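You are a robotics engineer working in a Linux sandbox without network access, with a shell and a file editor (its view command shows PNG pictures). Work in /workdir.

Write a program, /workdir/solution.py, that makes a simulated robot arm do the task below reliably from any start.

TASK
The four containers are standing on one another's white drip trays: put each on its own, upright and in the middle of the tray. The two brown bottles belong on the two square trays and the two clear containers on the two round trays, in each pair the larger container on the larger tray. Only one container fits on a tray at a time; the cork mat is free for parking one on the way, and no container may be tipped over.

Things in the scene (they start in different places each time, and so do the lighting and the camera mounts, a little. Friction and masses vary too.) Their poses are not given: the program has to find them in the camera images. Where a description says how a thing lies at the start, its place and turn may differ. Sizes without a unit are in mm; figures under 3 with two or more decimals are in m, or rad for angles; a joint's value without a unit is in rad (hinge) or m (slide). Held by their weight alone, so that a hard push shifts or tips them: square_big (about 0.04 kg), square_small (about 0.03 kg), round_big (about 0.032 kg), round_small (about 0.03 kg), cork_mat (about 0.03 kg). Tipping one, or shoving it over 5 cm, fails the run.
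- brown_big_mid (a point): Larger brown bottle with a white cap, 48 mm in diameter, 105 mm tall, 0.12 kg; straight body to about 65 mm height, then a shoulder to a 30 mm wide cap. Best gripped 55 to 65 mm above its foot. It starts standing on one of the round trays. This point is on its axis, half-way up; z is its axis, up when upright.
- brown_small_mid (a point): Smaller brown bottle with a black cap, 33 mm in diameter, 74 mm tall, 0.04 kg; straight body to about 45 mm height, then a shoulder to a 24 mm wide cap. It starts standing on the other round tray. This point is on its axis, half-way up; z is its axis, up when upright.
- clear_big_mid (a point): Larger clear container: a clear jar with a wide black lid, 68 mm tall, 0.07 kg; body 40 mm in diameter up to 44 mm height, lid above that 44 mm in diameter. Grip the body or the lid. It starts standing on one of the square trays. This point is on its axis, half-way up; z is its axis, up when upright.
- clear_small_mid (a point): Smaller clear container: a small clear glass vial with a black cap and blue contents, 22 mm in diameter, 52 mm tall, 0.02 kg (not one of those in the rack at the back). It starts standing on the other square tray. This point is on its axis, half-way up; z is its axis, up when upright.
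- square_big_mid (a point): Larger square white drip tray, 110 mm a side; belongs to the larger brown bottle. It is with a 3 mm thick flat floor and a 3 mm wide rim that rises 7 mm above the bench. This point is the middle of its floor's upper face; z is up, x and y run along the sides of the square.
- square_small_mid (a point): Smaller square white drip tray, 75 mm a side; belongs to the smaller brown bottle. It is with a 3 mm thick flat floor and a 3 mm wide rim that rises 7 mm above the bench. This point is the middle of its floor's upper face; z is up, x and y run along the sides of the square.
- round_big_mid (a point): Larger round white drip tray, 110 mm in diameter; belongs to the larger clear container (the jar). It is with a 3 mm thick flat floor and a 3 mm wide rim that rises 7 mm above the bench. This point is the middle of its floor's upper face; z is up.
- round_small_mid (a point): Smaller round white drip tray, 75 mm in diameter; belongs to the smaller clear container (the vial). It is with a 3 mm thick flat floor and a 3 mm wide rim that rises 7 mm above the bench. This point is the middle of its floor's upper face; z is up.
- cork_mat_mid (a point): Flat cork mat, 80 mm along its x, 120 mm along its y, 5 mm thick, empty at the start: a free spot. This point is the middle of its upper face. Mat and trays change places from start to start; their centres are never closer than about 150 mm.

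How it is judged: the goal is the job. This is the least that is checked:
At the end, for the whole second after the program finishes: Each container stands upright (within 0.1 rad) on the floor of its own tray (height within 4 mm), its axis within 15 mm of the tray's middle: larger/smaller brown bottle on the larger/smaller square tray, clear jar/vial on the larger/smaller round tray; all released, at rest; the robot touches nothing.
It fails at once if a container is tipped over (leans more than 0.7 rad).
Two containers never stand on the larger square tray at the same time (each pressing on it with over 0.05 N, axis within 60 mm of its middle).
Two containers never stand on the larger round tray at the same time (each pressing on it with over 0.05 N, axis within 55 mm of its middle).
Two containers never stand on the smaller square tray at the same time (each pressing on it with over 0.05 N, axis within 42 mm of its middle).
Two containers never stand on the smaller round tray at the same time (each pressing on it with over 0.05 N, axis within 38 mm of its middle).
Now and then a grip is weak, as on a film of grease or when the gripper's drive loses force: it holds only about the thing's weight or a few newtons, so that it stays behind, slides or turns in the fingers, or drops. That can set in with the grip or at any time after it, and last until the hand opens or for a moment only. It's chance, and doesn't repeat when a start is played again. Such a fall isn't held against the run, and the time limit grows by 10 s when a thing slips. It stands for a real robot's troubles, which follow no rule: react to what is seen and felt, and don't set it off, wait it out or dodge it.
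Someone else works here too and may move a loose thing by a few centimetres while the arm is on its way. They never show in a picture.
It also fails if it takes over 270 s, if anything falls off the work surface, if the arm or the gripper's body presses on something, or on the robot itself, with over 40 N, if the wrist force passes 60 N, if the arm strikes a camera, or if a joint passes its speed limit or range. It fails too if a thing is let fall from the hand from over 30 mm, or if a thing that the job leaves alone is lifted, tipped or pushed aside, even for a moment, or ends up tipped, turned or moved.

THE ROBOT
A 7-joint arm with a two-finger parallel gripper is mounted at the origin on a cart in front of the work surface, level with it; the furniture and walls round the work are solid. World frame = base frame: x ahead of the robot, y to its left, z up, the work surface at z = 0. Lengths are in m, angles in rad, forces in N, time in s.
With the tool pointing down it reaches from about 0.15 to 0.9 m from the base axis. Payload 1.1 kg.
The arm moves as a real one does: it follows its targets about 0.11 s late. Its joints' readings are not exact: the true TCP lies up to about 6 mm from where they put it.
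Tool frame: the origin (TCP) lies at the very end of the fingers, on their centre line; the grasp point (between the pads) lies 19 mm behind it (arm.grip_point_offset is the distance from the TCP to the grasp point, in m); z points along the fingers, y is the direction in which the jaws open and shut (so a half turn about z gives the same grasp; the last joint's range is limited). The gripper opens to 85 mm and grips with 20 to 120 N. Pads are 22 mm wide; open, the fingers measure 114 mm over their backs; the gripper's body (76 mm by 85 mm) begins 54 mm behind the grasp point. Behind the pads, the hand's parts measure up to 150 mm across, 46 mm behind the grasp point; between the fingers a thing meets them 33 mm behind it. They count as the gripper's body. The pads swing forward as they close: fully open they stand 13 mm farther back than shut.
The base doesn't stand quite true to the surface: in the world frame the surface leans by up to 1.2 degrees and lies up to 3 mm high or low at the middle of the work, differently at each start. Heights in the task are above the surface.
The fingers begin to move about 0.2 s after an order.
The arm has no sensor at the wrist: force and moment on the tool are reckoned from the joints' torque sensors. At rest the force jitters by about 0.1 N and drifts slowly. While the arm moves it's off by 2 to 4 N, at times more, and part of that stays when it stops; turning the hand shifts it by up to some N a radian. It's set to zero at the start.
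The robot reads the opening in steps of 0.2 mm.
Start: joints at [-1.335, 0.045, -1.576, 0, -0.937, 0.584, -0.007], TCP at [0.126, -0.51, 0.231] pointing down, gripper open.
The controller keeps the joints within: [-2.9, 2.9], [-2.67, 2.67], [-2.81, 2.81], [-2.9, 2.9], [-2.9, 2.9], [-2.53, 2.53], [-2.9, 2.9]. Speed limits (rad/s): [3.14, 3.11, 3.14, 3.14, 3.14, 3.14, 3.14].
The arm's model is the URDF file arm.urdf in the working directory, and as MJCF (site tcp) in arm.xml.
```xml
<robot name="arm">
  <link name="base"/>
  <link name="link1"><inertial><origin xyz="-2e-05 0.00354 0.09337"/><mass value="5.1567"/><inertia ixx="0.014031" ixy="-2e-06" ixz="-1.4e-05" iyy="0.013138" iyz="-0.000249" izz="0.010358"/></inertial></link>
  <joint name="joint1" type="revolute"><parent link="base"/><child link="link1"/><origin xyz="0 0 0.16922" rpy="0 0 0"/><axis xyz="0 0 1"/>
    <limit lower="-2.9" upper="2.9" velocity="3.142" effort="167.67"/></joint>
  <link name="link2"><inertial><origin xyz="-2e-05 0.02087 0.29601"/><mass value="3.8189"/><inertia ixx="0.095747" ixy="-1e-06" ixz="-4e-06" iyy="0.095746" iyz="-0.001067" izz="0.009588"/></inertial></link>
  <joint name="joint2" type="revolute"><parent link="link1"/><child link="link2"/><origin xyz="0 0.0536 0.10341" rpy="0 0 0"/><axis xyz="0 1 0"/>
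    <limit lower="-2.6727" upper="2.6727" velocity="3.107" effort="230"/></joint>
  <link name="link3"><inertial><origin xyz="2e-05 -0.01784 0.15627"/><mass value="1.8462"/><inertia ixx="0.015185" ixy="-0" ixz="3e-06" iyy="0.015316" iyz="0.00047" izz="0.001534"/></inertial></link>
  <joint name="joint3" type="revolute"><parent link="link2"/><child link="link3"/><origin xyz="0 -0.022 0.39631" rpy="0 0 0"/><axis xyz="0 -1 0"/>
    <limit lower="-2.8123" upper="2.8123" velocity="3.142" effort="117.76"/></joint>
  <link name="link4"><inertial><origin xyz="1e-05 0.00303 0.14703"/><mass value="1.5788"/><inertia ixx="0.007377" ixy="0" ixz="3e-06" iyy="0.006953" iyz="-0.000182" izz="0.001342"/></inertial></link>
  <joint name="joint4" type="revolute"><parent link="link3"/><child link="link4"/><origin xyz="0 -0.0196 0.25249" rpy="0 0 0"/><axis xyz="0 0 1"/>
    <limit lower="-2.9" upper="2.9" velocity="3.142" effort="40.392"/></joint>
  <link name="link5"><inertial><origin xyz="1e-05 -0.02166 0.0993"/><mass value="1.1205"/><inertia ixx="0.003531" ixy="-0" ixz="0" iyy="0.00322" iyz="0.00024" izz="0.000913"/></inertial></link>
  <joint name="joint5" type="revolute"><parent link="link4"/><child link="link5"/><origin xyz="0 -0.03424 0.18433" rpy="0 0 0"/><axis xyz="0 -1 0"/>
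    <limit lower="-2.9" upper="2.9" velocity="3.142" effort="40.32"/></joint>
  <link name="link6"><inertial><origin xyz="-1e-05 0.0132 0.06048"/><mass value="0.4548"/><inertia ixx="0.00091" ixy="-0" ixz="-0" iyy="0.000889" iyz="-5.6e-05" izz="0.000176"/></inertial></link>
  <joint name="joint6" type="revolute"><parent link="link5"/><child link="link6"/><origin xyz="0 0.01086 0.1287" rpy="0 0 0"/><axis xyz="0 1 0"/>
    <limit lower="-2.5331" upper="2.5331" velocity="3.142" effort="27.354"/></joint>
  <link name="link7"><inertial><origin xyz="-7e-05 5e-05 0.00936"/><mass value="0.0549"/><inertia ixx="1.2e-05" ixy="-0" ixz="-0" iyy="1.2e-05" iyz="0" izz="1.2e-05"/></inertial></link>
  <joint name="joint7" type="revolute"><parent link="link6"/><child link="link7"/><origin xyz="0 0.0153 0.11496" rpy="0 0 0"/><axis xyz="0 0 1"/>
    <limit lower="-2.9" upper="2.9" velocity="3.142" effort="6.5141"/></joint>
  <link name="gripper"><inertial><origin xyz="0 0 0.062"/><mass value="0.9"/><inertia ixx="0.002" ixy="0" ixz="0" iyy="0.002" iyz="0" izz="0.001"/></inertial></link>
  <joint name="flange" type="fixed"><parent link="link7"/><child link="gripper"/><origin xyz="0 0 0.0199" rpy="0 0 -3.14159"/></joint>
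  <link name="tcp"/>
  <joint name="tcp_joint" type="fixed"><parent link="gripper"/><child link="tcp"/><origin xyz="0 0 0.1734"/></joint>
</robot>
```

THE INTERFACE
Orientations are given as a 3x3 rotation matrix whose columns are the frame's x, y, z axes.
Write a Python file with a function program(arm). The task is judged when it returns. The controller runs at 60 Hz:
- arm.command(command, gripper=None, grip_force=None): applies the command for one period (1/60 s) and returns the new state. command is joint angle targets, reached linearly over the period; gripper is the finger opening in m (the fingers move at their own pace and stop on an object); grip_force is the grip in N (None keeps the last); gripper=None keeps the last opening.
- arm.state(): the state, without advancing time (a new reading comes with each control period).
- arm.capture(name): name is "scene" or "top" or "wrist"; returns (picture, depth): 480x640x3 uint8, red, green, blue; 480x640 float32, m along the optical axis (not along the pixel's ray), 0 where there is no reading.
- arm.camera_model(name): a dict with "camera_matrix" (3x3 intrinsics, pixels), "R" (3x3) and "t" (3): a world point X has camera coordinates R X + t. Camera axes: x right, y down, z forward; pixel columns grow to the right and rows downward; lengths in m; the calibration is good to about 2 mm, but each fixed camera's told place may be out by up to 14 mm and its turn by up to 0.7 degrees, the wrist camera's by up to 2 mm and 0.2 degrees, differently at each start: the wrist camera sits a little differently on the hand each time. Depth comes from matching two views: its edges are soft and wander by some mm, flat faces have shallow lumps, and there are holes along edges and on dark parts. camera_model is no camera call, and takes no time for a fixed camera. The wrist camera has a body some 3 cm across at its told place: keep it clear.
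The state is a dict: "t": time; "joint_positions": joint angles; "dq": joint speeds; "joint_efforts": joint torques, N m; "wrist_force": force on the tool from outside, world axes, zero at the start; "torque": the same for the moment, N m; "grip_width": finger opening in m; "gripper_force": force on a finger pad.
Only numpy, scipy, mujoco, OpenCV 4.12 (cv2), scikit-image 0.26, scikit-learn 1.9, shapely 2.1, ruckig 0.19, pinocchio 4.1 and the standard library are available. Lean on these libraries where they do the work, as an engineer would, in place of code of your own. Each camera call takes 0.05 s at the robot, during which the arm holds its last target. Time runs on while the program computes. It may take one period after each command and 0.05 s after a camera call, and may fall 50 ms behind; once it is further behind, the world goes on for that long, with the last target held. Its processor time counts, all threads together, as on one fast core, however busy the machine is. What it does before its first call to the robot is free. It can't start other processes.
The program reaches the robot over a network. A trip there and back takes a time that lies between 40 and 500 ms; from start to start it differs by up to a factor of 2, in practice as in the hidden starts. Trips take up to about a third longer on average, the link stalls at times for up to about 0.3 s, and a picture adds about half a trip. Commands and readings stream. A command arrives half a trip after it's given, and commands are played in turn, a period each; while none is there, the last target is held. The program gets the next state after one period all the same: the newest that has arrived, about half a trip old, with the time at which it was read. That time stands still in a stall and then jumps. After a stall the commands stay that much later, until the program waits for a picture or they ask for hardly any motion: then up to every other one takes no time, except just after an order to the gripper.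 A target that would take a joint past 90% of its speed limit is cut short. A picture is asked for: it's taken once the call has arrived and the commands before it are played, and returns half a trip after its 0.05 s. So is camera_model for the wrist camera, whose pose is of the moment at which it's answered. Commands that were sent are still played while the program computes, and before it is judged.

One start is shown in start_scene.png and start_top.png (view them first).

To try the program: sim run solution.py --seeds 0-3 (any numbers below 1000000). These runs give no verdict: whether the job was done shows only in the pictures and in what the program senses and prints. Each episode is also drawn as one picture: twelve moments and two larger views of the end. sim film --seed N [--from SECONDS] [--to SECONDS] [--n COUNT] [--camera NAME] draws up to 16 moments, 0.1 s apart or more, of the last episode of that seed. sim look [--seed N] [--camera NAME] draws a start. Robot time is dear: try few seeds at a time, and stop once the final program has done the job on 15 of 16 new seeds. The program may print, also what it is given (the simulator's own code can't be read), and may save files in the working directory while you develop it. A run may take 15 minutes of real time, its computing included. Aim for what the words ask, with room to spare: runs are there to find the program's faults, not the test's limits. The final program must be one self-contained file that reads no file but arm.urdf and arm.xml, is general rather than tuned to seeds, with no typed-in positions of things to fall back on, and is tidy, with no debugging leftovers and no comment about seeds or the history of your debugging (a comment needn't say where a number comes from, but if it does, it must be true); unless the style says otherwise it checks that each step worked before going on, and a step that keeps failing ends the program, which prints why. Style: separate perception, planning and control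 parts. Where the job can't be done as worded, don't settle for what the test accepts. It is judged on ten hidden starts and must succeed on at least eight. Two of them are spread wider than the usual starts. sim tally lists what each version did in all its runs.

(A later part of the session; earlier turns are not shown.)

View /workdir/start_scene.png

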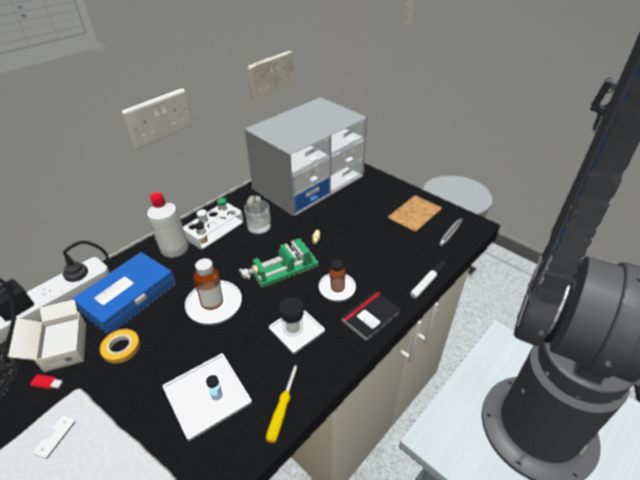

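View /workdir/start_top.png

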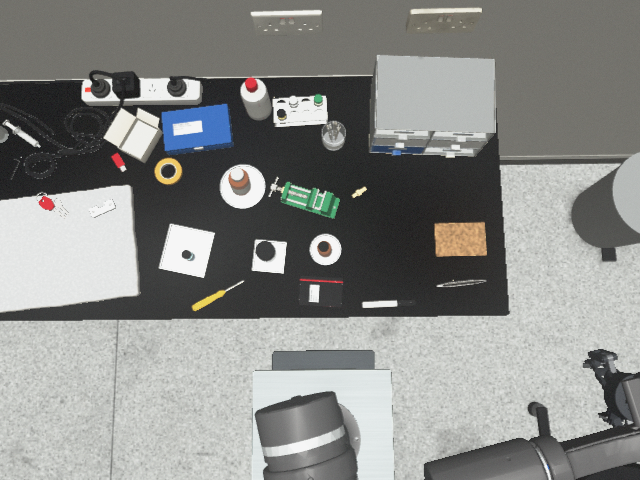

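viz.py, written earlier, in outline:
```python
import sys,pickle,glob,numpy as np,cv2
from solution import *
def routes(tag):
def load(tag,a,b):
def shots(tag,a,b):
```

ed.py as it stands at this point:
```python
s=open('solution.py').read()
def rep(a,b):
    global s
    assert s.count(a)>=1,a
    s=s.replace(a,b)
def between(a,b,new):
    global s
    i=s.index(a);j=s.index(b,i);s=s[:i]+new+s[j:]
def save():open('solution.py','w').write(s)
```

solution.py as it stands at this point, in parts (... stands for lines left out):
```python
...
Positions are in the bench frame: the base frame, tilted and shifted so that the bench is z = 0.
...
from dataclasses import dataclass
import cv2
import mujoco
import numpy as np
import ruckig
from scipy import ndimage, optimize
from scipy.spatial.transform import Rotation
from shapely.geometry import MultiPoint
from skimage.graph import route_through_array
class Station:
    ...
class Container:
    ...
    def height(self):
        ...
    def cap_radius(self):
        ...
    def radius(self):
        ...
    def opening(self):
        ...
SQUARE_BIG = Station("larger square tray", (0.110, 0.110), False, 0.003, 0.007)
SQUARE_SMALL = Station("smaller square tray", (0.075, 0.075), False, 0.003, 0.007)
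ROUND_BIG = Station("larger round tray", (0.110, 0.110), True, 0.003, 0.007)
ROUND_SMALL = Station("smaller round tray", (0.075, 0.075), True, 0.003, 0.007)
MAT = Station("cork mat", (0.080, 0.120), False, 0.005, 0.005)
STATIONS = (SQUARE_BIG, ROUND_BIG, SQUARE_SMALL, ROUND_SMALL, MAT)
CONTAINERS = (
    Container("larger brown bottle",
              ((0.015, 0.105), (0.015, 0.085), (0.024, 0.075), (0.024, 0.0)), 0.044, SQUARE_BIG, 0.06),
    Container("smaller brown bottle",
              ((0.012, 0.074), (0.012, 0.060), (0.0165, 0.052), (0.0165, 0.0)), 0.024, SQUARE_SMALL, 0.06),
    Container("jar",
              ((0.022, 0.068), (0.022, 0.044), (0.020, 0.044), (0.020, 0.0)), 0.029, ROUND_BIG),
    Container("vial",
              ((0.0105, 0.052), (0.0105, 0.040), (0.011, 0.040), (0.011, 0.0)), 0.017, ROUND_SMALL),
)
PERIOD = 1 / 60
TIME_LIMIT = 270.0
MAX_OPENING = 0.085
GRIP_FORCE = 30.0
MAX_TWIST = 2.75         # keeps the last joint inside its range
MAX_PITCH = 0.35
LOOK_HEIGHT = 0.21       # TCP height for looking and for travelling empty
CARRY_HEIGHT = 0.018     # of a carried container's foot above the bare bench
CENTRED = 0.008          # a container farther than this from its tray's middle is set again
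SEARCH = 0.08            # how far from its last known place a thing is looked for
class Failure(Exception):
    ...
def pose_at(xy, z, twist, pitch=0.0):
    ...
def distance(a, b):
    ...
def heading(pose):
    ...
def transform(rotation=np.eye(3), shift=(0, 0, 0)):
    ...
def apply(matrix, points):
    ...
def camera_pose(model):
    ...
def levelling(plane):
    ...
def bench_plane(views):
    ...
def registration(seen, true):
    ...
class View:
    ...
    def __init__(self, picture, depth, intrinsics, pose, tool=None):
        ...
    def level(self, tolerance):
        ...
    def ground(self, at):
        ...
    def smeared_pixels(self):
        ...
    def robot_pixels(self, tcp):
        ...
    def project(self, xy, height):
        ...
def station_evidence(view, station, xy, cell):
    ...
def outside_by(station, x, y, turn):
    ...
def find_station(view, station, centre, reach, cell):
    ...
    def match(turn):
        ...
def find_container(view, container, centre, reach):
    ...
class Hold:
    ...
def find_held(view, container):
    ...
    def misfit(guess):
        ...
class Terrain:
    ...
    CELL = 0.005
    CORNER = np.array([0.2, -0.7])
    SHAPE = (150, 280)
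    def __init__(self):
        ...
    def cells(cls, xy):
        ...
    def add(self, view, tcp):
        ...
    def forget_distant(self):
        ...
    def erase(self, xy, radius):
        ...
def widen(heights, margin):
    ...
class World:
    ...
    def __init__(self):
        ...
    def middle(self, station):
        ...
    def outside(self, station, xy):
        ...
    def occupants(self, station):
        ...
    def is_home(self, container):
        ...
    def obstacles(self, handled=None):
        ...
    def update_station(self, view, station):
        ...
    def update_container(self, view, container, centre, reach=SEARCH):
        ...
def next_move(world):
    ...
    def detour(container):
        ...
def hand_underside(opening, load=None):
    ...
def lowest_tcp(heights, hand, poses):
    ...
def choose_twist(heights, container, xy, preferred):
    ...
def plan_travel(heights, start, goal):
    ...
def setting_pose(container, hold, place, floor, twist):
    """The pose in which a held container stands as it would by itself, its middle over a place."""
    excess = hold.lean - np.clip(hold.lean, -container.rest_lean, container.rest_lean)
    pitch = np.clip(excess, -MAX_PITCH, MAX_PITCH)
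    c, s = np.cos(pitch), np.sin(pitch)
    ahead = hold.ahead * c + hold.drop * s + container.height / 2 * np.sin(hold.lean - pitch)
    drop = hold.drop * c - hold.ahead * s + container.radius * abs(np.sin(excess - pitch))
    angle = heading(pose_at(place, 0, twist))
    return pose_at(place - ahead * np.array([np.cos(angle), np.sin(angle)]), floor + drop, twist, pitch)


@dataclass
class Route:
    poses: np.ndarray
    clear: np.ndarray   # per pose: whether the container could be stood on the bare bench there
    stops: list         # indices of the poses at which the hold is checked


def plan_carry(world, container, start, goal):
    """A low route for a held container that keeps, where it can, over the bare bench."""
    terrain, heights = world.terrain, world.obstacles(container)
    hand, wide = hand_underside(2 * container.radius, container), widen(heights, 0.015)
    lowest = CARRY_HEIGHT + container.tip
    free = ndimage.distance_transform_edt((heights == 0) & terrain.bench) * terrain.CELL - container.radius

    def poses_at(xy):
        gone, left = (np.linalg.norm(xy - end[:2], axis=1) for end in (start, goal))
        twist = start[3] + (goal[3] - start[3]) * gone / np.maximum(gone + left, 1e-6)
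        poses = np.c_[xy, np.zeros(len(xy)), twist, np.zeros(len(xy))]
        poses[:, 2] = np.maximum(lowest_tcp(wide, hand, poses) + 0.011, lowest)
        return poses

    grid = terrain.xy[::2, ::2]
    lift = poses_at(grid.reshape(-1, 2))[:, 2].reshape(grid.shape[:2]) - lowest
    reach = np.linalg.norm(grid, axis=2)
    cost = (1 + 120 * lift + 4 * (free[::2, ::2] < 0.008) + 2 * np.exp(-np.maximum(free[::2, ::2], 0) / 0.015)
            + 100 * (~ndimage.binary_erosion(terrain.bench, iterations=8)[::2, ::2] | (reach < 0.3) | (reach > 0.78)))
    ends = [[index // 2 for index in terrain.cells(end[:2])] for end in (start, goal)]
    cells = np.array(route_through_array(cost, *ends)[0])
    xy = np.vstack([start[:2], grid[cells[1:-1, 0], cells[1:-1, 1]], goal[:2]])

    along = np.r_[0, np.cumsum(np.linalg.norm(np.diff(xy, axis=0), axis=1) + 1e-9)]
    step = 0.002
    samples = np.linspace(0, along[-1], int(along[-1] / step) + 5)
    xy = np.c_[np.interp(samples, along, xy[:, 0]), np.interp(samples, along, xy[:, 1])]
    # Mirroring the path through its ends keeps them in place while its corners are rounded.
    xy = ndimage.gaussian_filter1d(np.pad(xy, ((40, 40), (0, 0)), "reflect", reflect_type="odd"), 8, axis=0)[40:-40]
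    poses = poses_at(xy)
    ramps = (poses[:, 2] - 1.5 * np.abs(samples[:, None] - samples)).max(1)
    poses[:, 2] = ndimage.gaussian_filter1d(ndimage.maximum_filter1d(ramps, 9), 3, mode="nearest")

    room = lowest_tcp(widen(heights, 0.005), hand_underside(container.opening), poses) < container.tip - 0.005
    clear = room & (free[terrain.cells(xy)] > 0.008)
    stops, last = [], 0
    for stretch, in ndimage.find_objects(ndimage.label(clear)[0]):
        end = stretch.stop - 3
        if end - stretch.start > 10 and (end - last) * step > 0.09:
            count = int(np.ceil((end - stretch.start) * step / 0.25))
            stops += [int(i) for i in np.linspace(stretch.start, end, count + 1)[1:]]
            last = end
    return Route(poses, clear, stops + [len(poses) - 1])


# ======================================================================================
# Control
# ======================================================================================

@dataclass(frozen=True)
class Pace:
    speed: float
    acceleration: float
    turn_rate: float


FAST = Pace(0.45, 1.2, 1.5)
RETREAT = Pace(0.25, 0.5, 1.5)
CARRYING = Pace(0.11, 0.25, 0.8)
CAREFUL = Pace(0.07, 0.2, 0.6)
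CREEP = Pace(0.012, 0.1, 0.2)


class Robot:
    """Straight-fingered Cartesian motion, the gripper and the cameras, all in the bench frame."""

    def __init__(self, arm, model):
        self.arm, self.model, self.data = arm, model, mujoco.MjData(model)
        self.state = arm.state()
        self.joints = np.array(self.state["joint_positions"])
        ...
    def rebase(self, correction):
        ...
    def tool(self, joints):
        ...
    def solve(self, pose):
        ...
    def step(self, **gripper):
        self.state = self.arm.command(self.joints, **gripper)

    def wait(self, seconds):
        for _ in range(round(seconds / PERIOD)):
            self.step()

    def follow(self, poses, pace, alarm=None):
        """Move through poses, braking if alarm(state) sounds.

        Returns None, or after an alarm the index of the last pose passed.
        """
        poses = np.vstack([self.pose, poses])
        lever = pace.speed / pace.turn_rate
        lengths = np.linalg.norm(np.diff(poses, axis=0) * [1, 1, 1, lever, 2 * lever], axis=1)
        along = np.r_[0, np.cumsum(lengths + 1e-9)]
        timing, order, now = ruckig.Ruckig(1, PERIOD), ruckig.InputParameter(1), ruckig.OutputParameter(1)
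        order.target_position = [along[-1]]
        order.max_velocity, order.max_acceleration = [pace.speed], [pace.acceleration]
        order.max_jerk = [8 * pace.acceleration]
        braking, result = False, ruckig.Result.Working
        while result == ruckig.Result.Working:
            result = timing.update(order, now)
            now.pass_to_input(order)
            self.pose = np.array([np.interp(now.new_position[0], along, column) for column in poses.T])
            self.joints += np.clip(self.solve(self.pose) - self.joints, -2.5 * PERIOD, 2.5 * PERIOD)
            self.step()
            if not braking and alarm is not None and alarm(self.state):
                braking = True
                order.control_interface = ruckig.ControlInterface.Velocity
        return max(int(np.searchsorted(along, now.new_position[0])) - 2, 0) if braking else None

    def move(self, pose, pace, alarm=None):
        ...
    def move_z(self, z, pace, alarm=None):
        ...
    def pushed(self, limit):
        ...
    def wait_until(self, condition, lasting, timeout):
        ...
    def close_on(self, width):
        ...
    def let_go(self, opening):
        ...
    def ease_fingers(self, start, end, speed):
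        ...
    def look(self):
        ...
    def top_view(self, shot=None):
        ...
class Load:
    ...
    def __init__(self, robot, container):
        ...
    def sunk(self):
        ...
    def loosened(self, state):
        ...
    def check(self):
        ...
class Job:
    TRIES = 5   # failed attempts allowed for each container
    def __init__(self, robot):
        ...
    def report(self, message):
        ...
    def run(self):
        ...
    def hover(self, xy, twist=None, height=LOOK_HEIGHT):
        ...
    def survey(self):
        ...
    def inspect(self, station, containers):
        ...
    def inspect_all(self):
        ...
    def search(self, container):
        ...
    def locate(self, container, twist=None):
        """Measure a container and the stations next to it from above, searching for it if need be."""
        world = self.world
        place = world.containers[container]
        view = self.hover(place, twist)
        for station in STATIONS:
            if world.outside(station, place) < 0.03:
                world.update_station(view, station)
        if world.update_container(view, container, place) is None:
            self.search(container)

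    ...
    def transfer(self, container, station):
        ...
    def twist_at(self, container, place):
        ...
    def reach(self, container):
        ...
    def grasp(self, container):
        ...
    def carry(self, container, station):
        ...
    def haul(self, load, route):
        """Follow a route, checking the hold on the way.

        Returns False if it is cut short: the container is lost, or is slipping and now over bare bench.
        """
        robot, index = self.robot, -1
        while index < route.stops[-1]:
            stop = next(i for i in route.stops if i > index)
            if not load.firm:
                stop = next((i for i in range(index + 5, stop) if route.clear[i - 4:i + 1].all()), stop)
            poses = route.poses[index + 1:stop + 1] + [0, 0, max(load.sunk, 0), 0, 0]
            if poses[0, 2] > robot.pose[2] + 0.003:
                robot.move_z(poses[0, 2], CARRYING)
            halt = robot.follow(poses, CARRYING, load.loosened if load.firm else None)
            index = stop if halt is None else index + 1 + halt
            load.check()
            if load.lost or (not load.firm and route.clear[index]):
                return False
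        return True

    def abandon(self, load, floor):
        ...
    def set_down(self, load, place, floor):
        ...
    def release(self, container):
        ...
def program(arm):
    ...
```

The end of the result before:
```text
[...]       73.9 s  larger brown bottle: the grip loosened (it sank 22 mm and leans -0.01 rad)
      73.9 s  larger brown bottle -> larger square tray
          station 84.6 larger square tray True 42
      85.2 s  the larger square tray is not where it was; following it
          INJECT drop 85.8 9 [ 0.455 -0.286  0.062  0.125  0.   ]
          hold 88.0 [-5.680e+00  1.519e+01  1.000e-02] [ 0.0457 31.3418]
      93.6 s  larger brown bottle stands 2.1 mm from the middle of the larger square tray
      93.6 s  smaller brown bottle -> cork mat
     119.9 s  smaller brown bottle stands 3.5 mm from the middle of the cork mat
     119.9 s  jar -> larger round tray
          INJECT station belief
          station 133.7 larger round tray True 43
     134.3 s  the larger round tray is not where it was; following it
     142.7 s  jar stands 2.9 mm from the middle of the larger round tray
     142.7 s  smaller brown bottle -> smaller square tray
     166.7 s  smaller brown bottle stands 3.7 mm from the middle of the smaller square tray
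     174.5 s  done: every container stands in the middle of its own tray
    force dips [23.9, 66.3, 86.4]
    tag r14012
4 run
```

```bash
cd /workdir; python viz.py "shots('r38868',73,90),routes('r38868'),trace('r38868',80.5,85,10)"; cat > t8.py <<'E'
from viz import *
for t,v in load('r38868',0,170):
    r=find_station(v,ROUND_SMALL,v.tool[:2,3],(.2,.2),.002)
    if r:print(round(t,1),r[0].round(3))
E
python t8.py
```

View /workdir/m.png

```text
81.12 cmd [499.9 317.9  42. ] act [500.1 317.7  42.1] F [-0.6 -0.4 -0.3] w 31.6 f 29.7
81.28 cmd [498.4 317.6  42.4] act [500.1 317.7  42.1] F [-0.5 -0.4 -0.4] w 31.6 f 29.7
81.45 cmd [490.1 315.7  42.3] act [500.1 317.7  42.1] F [-0.7 -0.5 -0.3] w 31.6 f 29.7
81.62 cmd [475.  313.4  42.1] act [500.1 317.6  42.7] F [ 0.5 -0.6 -0.8] w 31.6 f 29.7
81.78 cmd [456.7 312.6  42. ] act [497.3 317.2  44.8] F [ 0.4 -0.4 -0.4] w 31.6 f 29.7
81.95 cmd [438.6 312.5  42. ] act [484.  314.5  43.1] F [ 0.8 -1.5  0.5] w 34.6 f 0.0
82.12 cmd [424.6 312.1  42. ] act [466.6 313.1  42.9] F [ 1.1 -1.7  1.7] w 30.6 f 28.9
82.28 cmd [417.6 311.5  42. ] act [448.1 312.9  42.7] F [ 1.2 -0.9  3.1] w 30.6 f 29.1
82.45 cmd [416.5 311.3  42. ] act [431.4 312.8  42.7] F [ 2.  -1.1  4.2] w 30.6 f 29.2
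82.62 cmd [416.5 311.3  42. ] act [420.9 312.3  42.6] F [1.4 0.2 3.7] w 30.6 f 29.3
83.29 cmd [416.4 311.1  42. ] act [417.3 311.8  42.6] F [ 2.7 -1.2  6.2] w 30.6 f 29.4
83.45 cmd [415.  308.   42.3] act [417.3 311.8  42.6] F [ 2.6 -1.3  6.3] w 30.6 f 29.4
83.62 cmd [413.6 304.9  42.5] act [417.3 311.8  42.6] F [ 2.5 -1.3  6.3] w 30.6 f 29.4
83.78 cmd [413.5 304.7  42.5] act [416.2 311.   42.6] F [2.1 0.5 5.7] w 30.6 f 29.4
83.95 cmd [413.5 304.7  41.2] act [413.5 307.8  42.6] F [0.5 0.5 3.8] w 30.6 f 29.2
84.11 cmd [413.5 304.7  39.8] act [413.  305.6  42.6] F [0.8 1.5 5.8] w 30.6 f 29.1
84.28 cmd [413.5 304.7  39.7] act [413.4 305.2  42.5] F [-0.5  0.8  5.4] w 30.6 f 29.1
84.46 cmd [413.5 304.7  39.7] act [414.  305.6  42.4] F [-4.3  0.9 11.7] w 30.6 f 29.4
84.62 cmd [413.5 304.7  39.7] act [414.2 305.8  42.3] F [-5.   0.9 13.6] w 30.6 f 29.5
84.78 cmd [413.5 304.7  39.7] act [414.2 305.8  42.3] F [-5.2  0.9 13.7] w 30.6 f 29.5
84.96 cmd [413.5 304.7  39.7] act [414.2 305.8  42.3] F [-5.   0.9 13.7] w 30.6 f 29.5
7.5 [0.494 0.314]
9.3 [0.493 0.314]
11.0 [0.495 0.312]
12.7 [0.494 0.312]
15.0 [0.493 0.313]
23.6 [0.494 0.313]
24.7 [0.495 0.312]
26.9 [0.494 0.312]
31.0 [0.493 0.312]
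36.5 [0.493 0.313]
37.9 [0.493 0.312]
40.1 [0.494 0.312]
44.8 [0.494 0.313]
56.2 [0.499 0.313]
58.9 [0.496 0.314]
63.2 [0.497 0.313]
66.3 [0.494 0.313]
72.3 [0.494 0.312]
74.0 [0.497 0.311]
76.3 [0.496 0.311]
80.8 [0.498 0.312]
83.2 [0.443 0.316]
88.8 [0.438 0.313]
89.8 [0.439 0.313]
92.1 [0.437 0.313]
96.7 [0.435 0.312]
99.2 [0.434 0.314]
105.1 [0.434 0.313]
160.5 [0.436 0.318]
162.3 [0.436 0.319]
164.5 [0.437 0.318]
```

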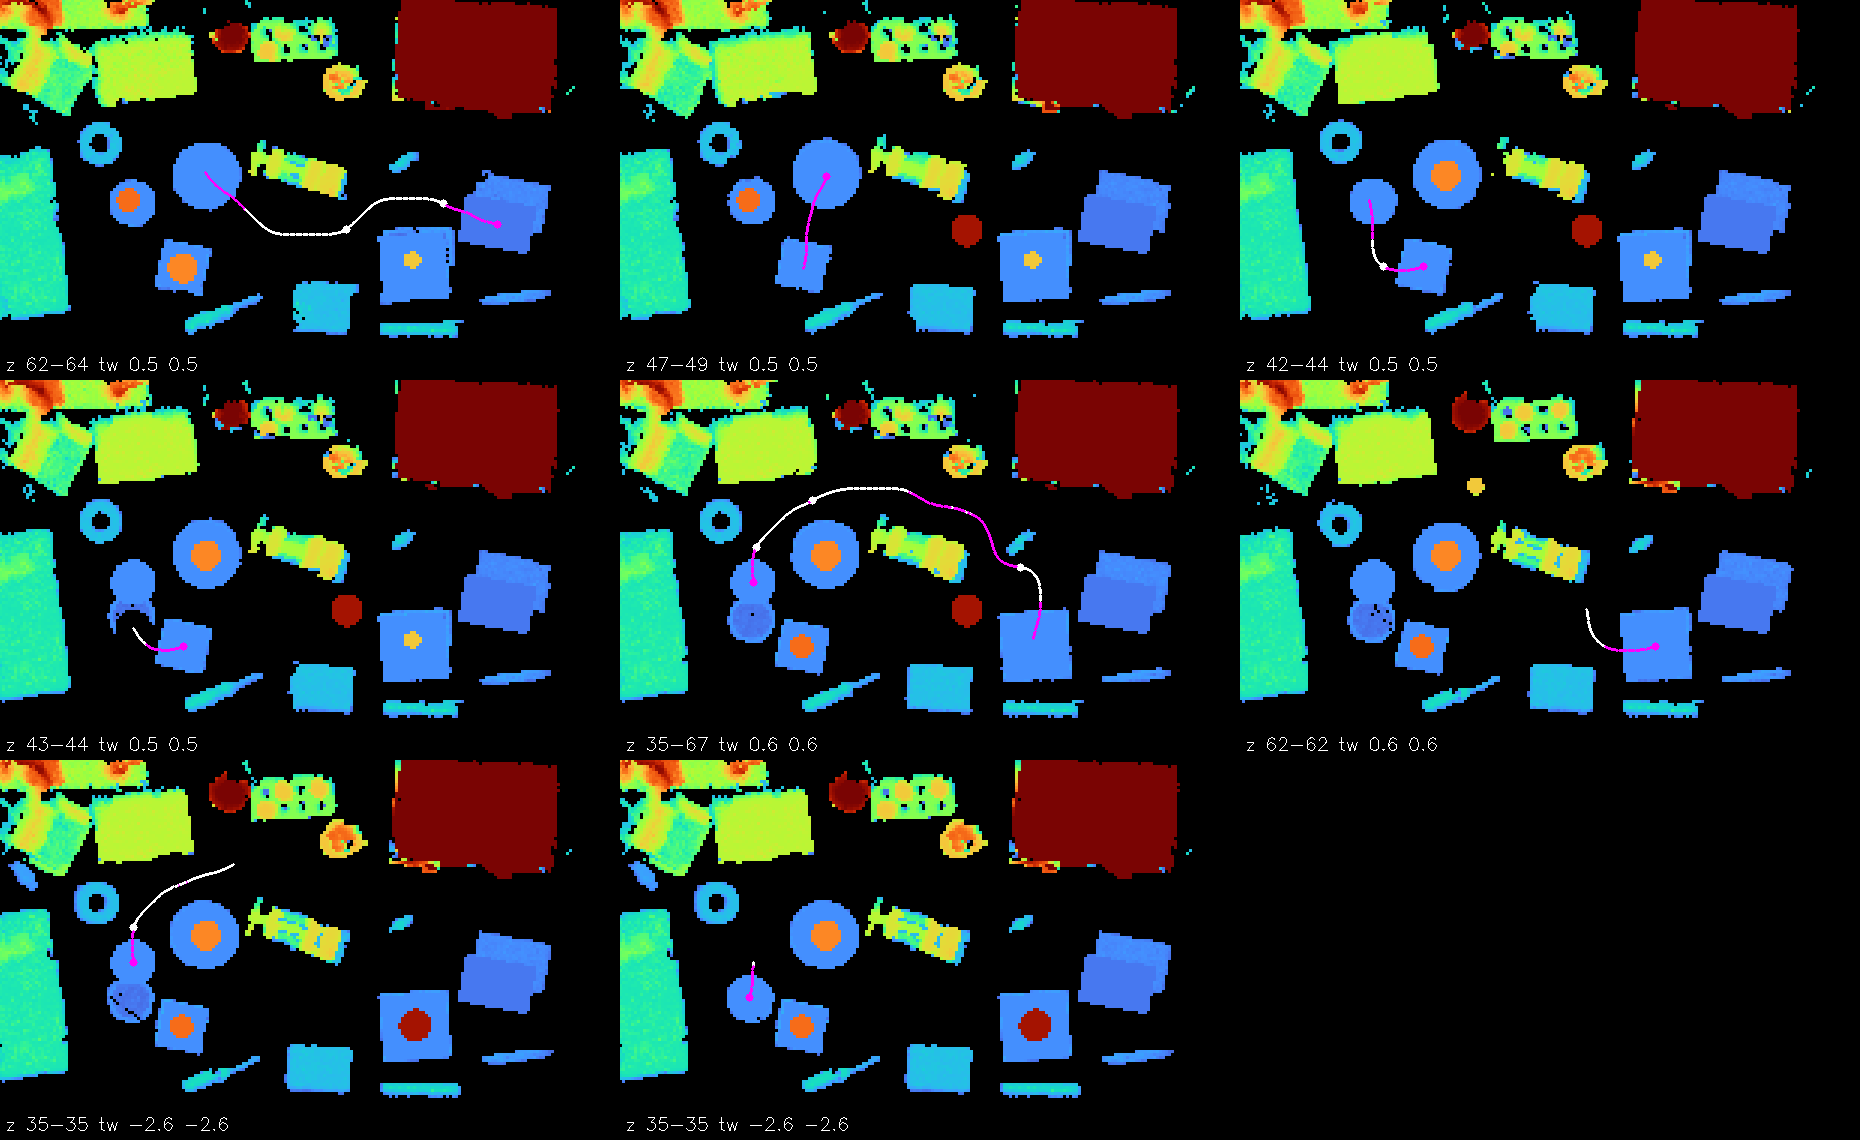

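```bash
cd /workdir; python - <<'E'
from ed import *
rep('''    stops: list         # indices''','''    slowness: np.ndarray  # per pose: by what factor the hand slows down there
    stops: list         # indices''')
between("    poses: np.ndarray\n    clear","\n\ndef plan_carry",'''    poses: np.ndarray
    clear: np.ndarray       # per pose: whether the container could be stood on the bare bench there
    slowness: np.ndarray    # per pose: the factor by which the hand slows down there
    stops: list             # indices of the poses at which the hold is checked
''')
rep('''    stops, last = [], 0
''','''    # A container that sinks in the fingers can catch on a rim; there the hand must be able to stop short.
    slowness = ndimage.gaussian_filter1d(np.where(free[terrain.cells(xy)] < 0.014, 3.0, 1.0), 4, mode="nearest")
    stops, last = [], 0
''')
rep("Route(poses, clear, stops +","Route(poses, clear, slowness, stops +")
rep("def follow(self, poses, pace, alarm=None):","def follow(self, poses, pace, alarm=None, slowness=1.0):")
rep('''        lengths = np.linalg.norm(np.diff(poses, axis=0) * [1, 1, 1, lever, 2 * lever], axis=1)
''','''        steps = np.diff(poses, axis=0) * [1, 1, 1, lever, 2 * lever]
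        steps[:, :2] *= np.reshape(slowness, (-1, 1))
        lengths = np.linalg.norm(steps, axis=1)
''')
rep("load.loosened if load.firm else None)","load.loosened if load.firm else None,\n                                route.slowness[index + 1:stop + 1])")
rep("CARRYING = Pace(0.11, 0.25, 0.8)","CARRYING = Pace(0.125, 0.35, 0.8)")
rep("world.outside(station, place) < 0.03","world.outside(station, place) < 0.05")
rep('''"""Straight-fingered Cartesian motion, the gripper''','''"""Cartesian motion, the gripper''')
save()
E
sh mkfault.sh; sed -i 's/int(rng.uniform(.1, .8) \* len(route.poses) \* .002 \/ .1 \* 60)/int(rng.uniform(15, 50))/; s/rng.choice(\[9, 16, 40\])/9/; s/rng.random() < .5:$/rng.random() < 0:/' fault.py; sim run fault.py --seeds 30,32,33 | grep -v -e drawn -e printed
```

```text
seed 30: ran (99.02 s, 3.26 s of it while the program computed)
  peaks (forces smoothed over 0.04 s; joint_speed as a share of its limit): {'wrist_N': 28.29, 'joint_speed': 0.37}
      11.1 s  larger brown bottle -> cork mat
          INJECT drop 20.7 9 [0.541 0.19  0.062 0.375 0.   ]
          hold 21.9 [ 6.88 14.7  -0.07] [ 0.0445 31.1362]
          hold 25.2 [ 5.32 14.86 -0.05] [ 0.0445 30.7239]
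      31.7 s  larger brown bottle: the grip loosened (it sank 15 mm and leans -0.05 rad)
      31.7 s  jar -> larger round tray
      44.1 s  jar: the grip is weak
      44.1 s  jar -> larger round tray
      65.0 s  jar stands 0.7 mm from the middle of the larger round tray
      65.0 s  smaller brown bottle -> smaller square tray
          INJECT drop 74.4 9 [ 0.488  0.322  0.043 -2.625  0.   ]
          hold 75.7 [-5.62 15.9   0.04] [ 0.0314 14.8953]
          hold 78.0 [-6.   16.55  0.04] [ 0.0312 14.9393]
          station 84.2 smaller round tray True 25
          container 84.2 smaller brown bottle None 0
          container 85.6 smaller brown bottle None 0
          container 88.1 smaller brown bottle None 0
          container 90.4 smaller brown bottle None 0
          container 92.1 smaller brown bottle None 0
          container 93.7 smaller brown bottle None 0
          container 96.5 smaller brown bottle None 0
      97.0 s  stopped: the smaller brown bottle is not standing anywhere in sight
    force dips [21.2, 38.6, 74.9, 75.5]
    tag r20470
seed 32: ran (236.7 s, 7.27 s of it while the program computed)
  peaks (forces smoothed over 0.04 s; joint_speed as a share of its limit): {'wrist_N': 15.64, 'joint_speed': 0.46}
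      10.6 s  larger brown bottle -> cork mat
          INJECT drop 19.3 9 [0.558 0.254 0.062 0.    0.   ]
          hold 20.5 [ 6.79 14.79 -0.11] [ 0.0454 31.0076]
          hold 24.7 [ 3.   15.32 -0.05] [ 0.0454 30.8662]
      31.1 s  larger brown bottle stands 0.5 mm from the middle of the cork mat
      31.1 s  jar -> larger round tray
          hold 40.6 [ 3.900e-01  1.478e+01 -1.000e-02] [0.0432 5.2504]
          container 48.9 jar None 0
          container 50.5 jar 0.003166490082004003 105
      51.0 s  jar: it slipped out of the fingers
      51.0 s  jar -> larger round tray
      63.3 s  jar: the grip is weak
      63.3 s  jar -> larger round tray
          INJECT drop 71.4 9 [ 0.367 -0.174  0.047  0.     0.   ]
          hold 72.7 [-2.270e+00  1.561e+01 -1.000e-02] [ 0.0423 30.7756]
          hold 76.3 [-2.280e+00  1.567e+01 -1.000e-02] [ 0.0423 30.7599]
      83.1 s  jar: the grip loosened (it sank 16 mm and leans -0.01 rad)
      83.1 s  larger brown bottle -> larger square tray
     115.3 s  larger brown bottle stands 2.1 mm from the middle of the larger square tray
     115.3 s  jar -> larger round tray
          INJECT drop 124.5 9 [ 0.485 -0.145  0.047  0.25   0.   ]
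          hold 125.7 [-4.020e+00  1.764e+01 -1.000e-02] [ 0.042  30.4728]
          hold 128.5 [-4.2  17.68 -0.  ] [ 0.042  30.4704]
     135.4 s  jar: the grip loosened (it sank 18 mm and leans -0.00 rad)
     135.4 s  jar -> larger round tray
          station 152.6 larger round tray True 12
     159.5 s  jar stands 0.7 mm from the middle of the larger round tray
     159.5 s  vial -> cork mat
     178.7 s  vial stands 1.7 mm from the middle of the cork mat
     178.7 s  smaller brown bottle -> smaller square tray
     203.2 s  smaller brown bottle stands 1.3 mm from the middle of the smaller square tray
     203.2 s  vial -> smaller round tray
     228.0 s  vial stands 0.6 mm from the middle of the smaller round tray
     234.6 s  done: every container stands in the middle of its own tray
    force dips [19.7, 39.5, 57.8, 71.9, 125.0]
    tag r27308
seed 33: ran (98.27 s, 3.21 s of it while the program computed)
  peaks (forces smoothed over 0.04 s; joint_speed as a share of its limit): {'wrist_N': 22.25, 'joint_speed': 0.37}
      10.1 s  larger brown bottle -> cork mat
          INJECT drop 19.6 9 [ 0.413 -0.135  0.062 -0.003  0.   ]
          hold 21.7 [ 1.35 16.1   0.  ] [ 0.0457 31.1511]
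          hold 24.1 [ 1.88 16.21 -0.  ] [ 0.0457 30.8736]
          station 29.7 smaller round tray True 17
      30.1 s  larger brown bottle: the grip loosened (it sank 16 mm and leans -0.00 rad)
      30.1 s  vial -> smaller round tray
      44.2 s  vial: there is no room for the hand on the smaller round tray
      44.2 s  vial -> smaller round tray
      56.9 s  vial: there is no room for the hand on the smaller round tray
      56.9 s  vial -> smaller round tray
      70.2 s  vial: there is no room for the hand on the smaller round tray
      70.2 s  vial -> smaller round tray
      83.3 s  vial: there is no room for the hand on the smaller round tray
      83.3 s  vial -> smaller round tray
      96.2 s  vial: there is no room for the hand on the smaller round tray
      96.2 s  stopped: moving the vial keeps failing: there is no room for the hand on the smaller round tray
    force dips [20.1]
    tag r42278
3 run
```

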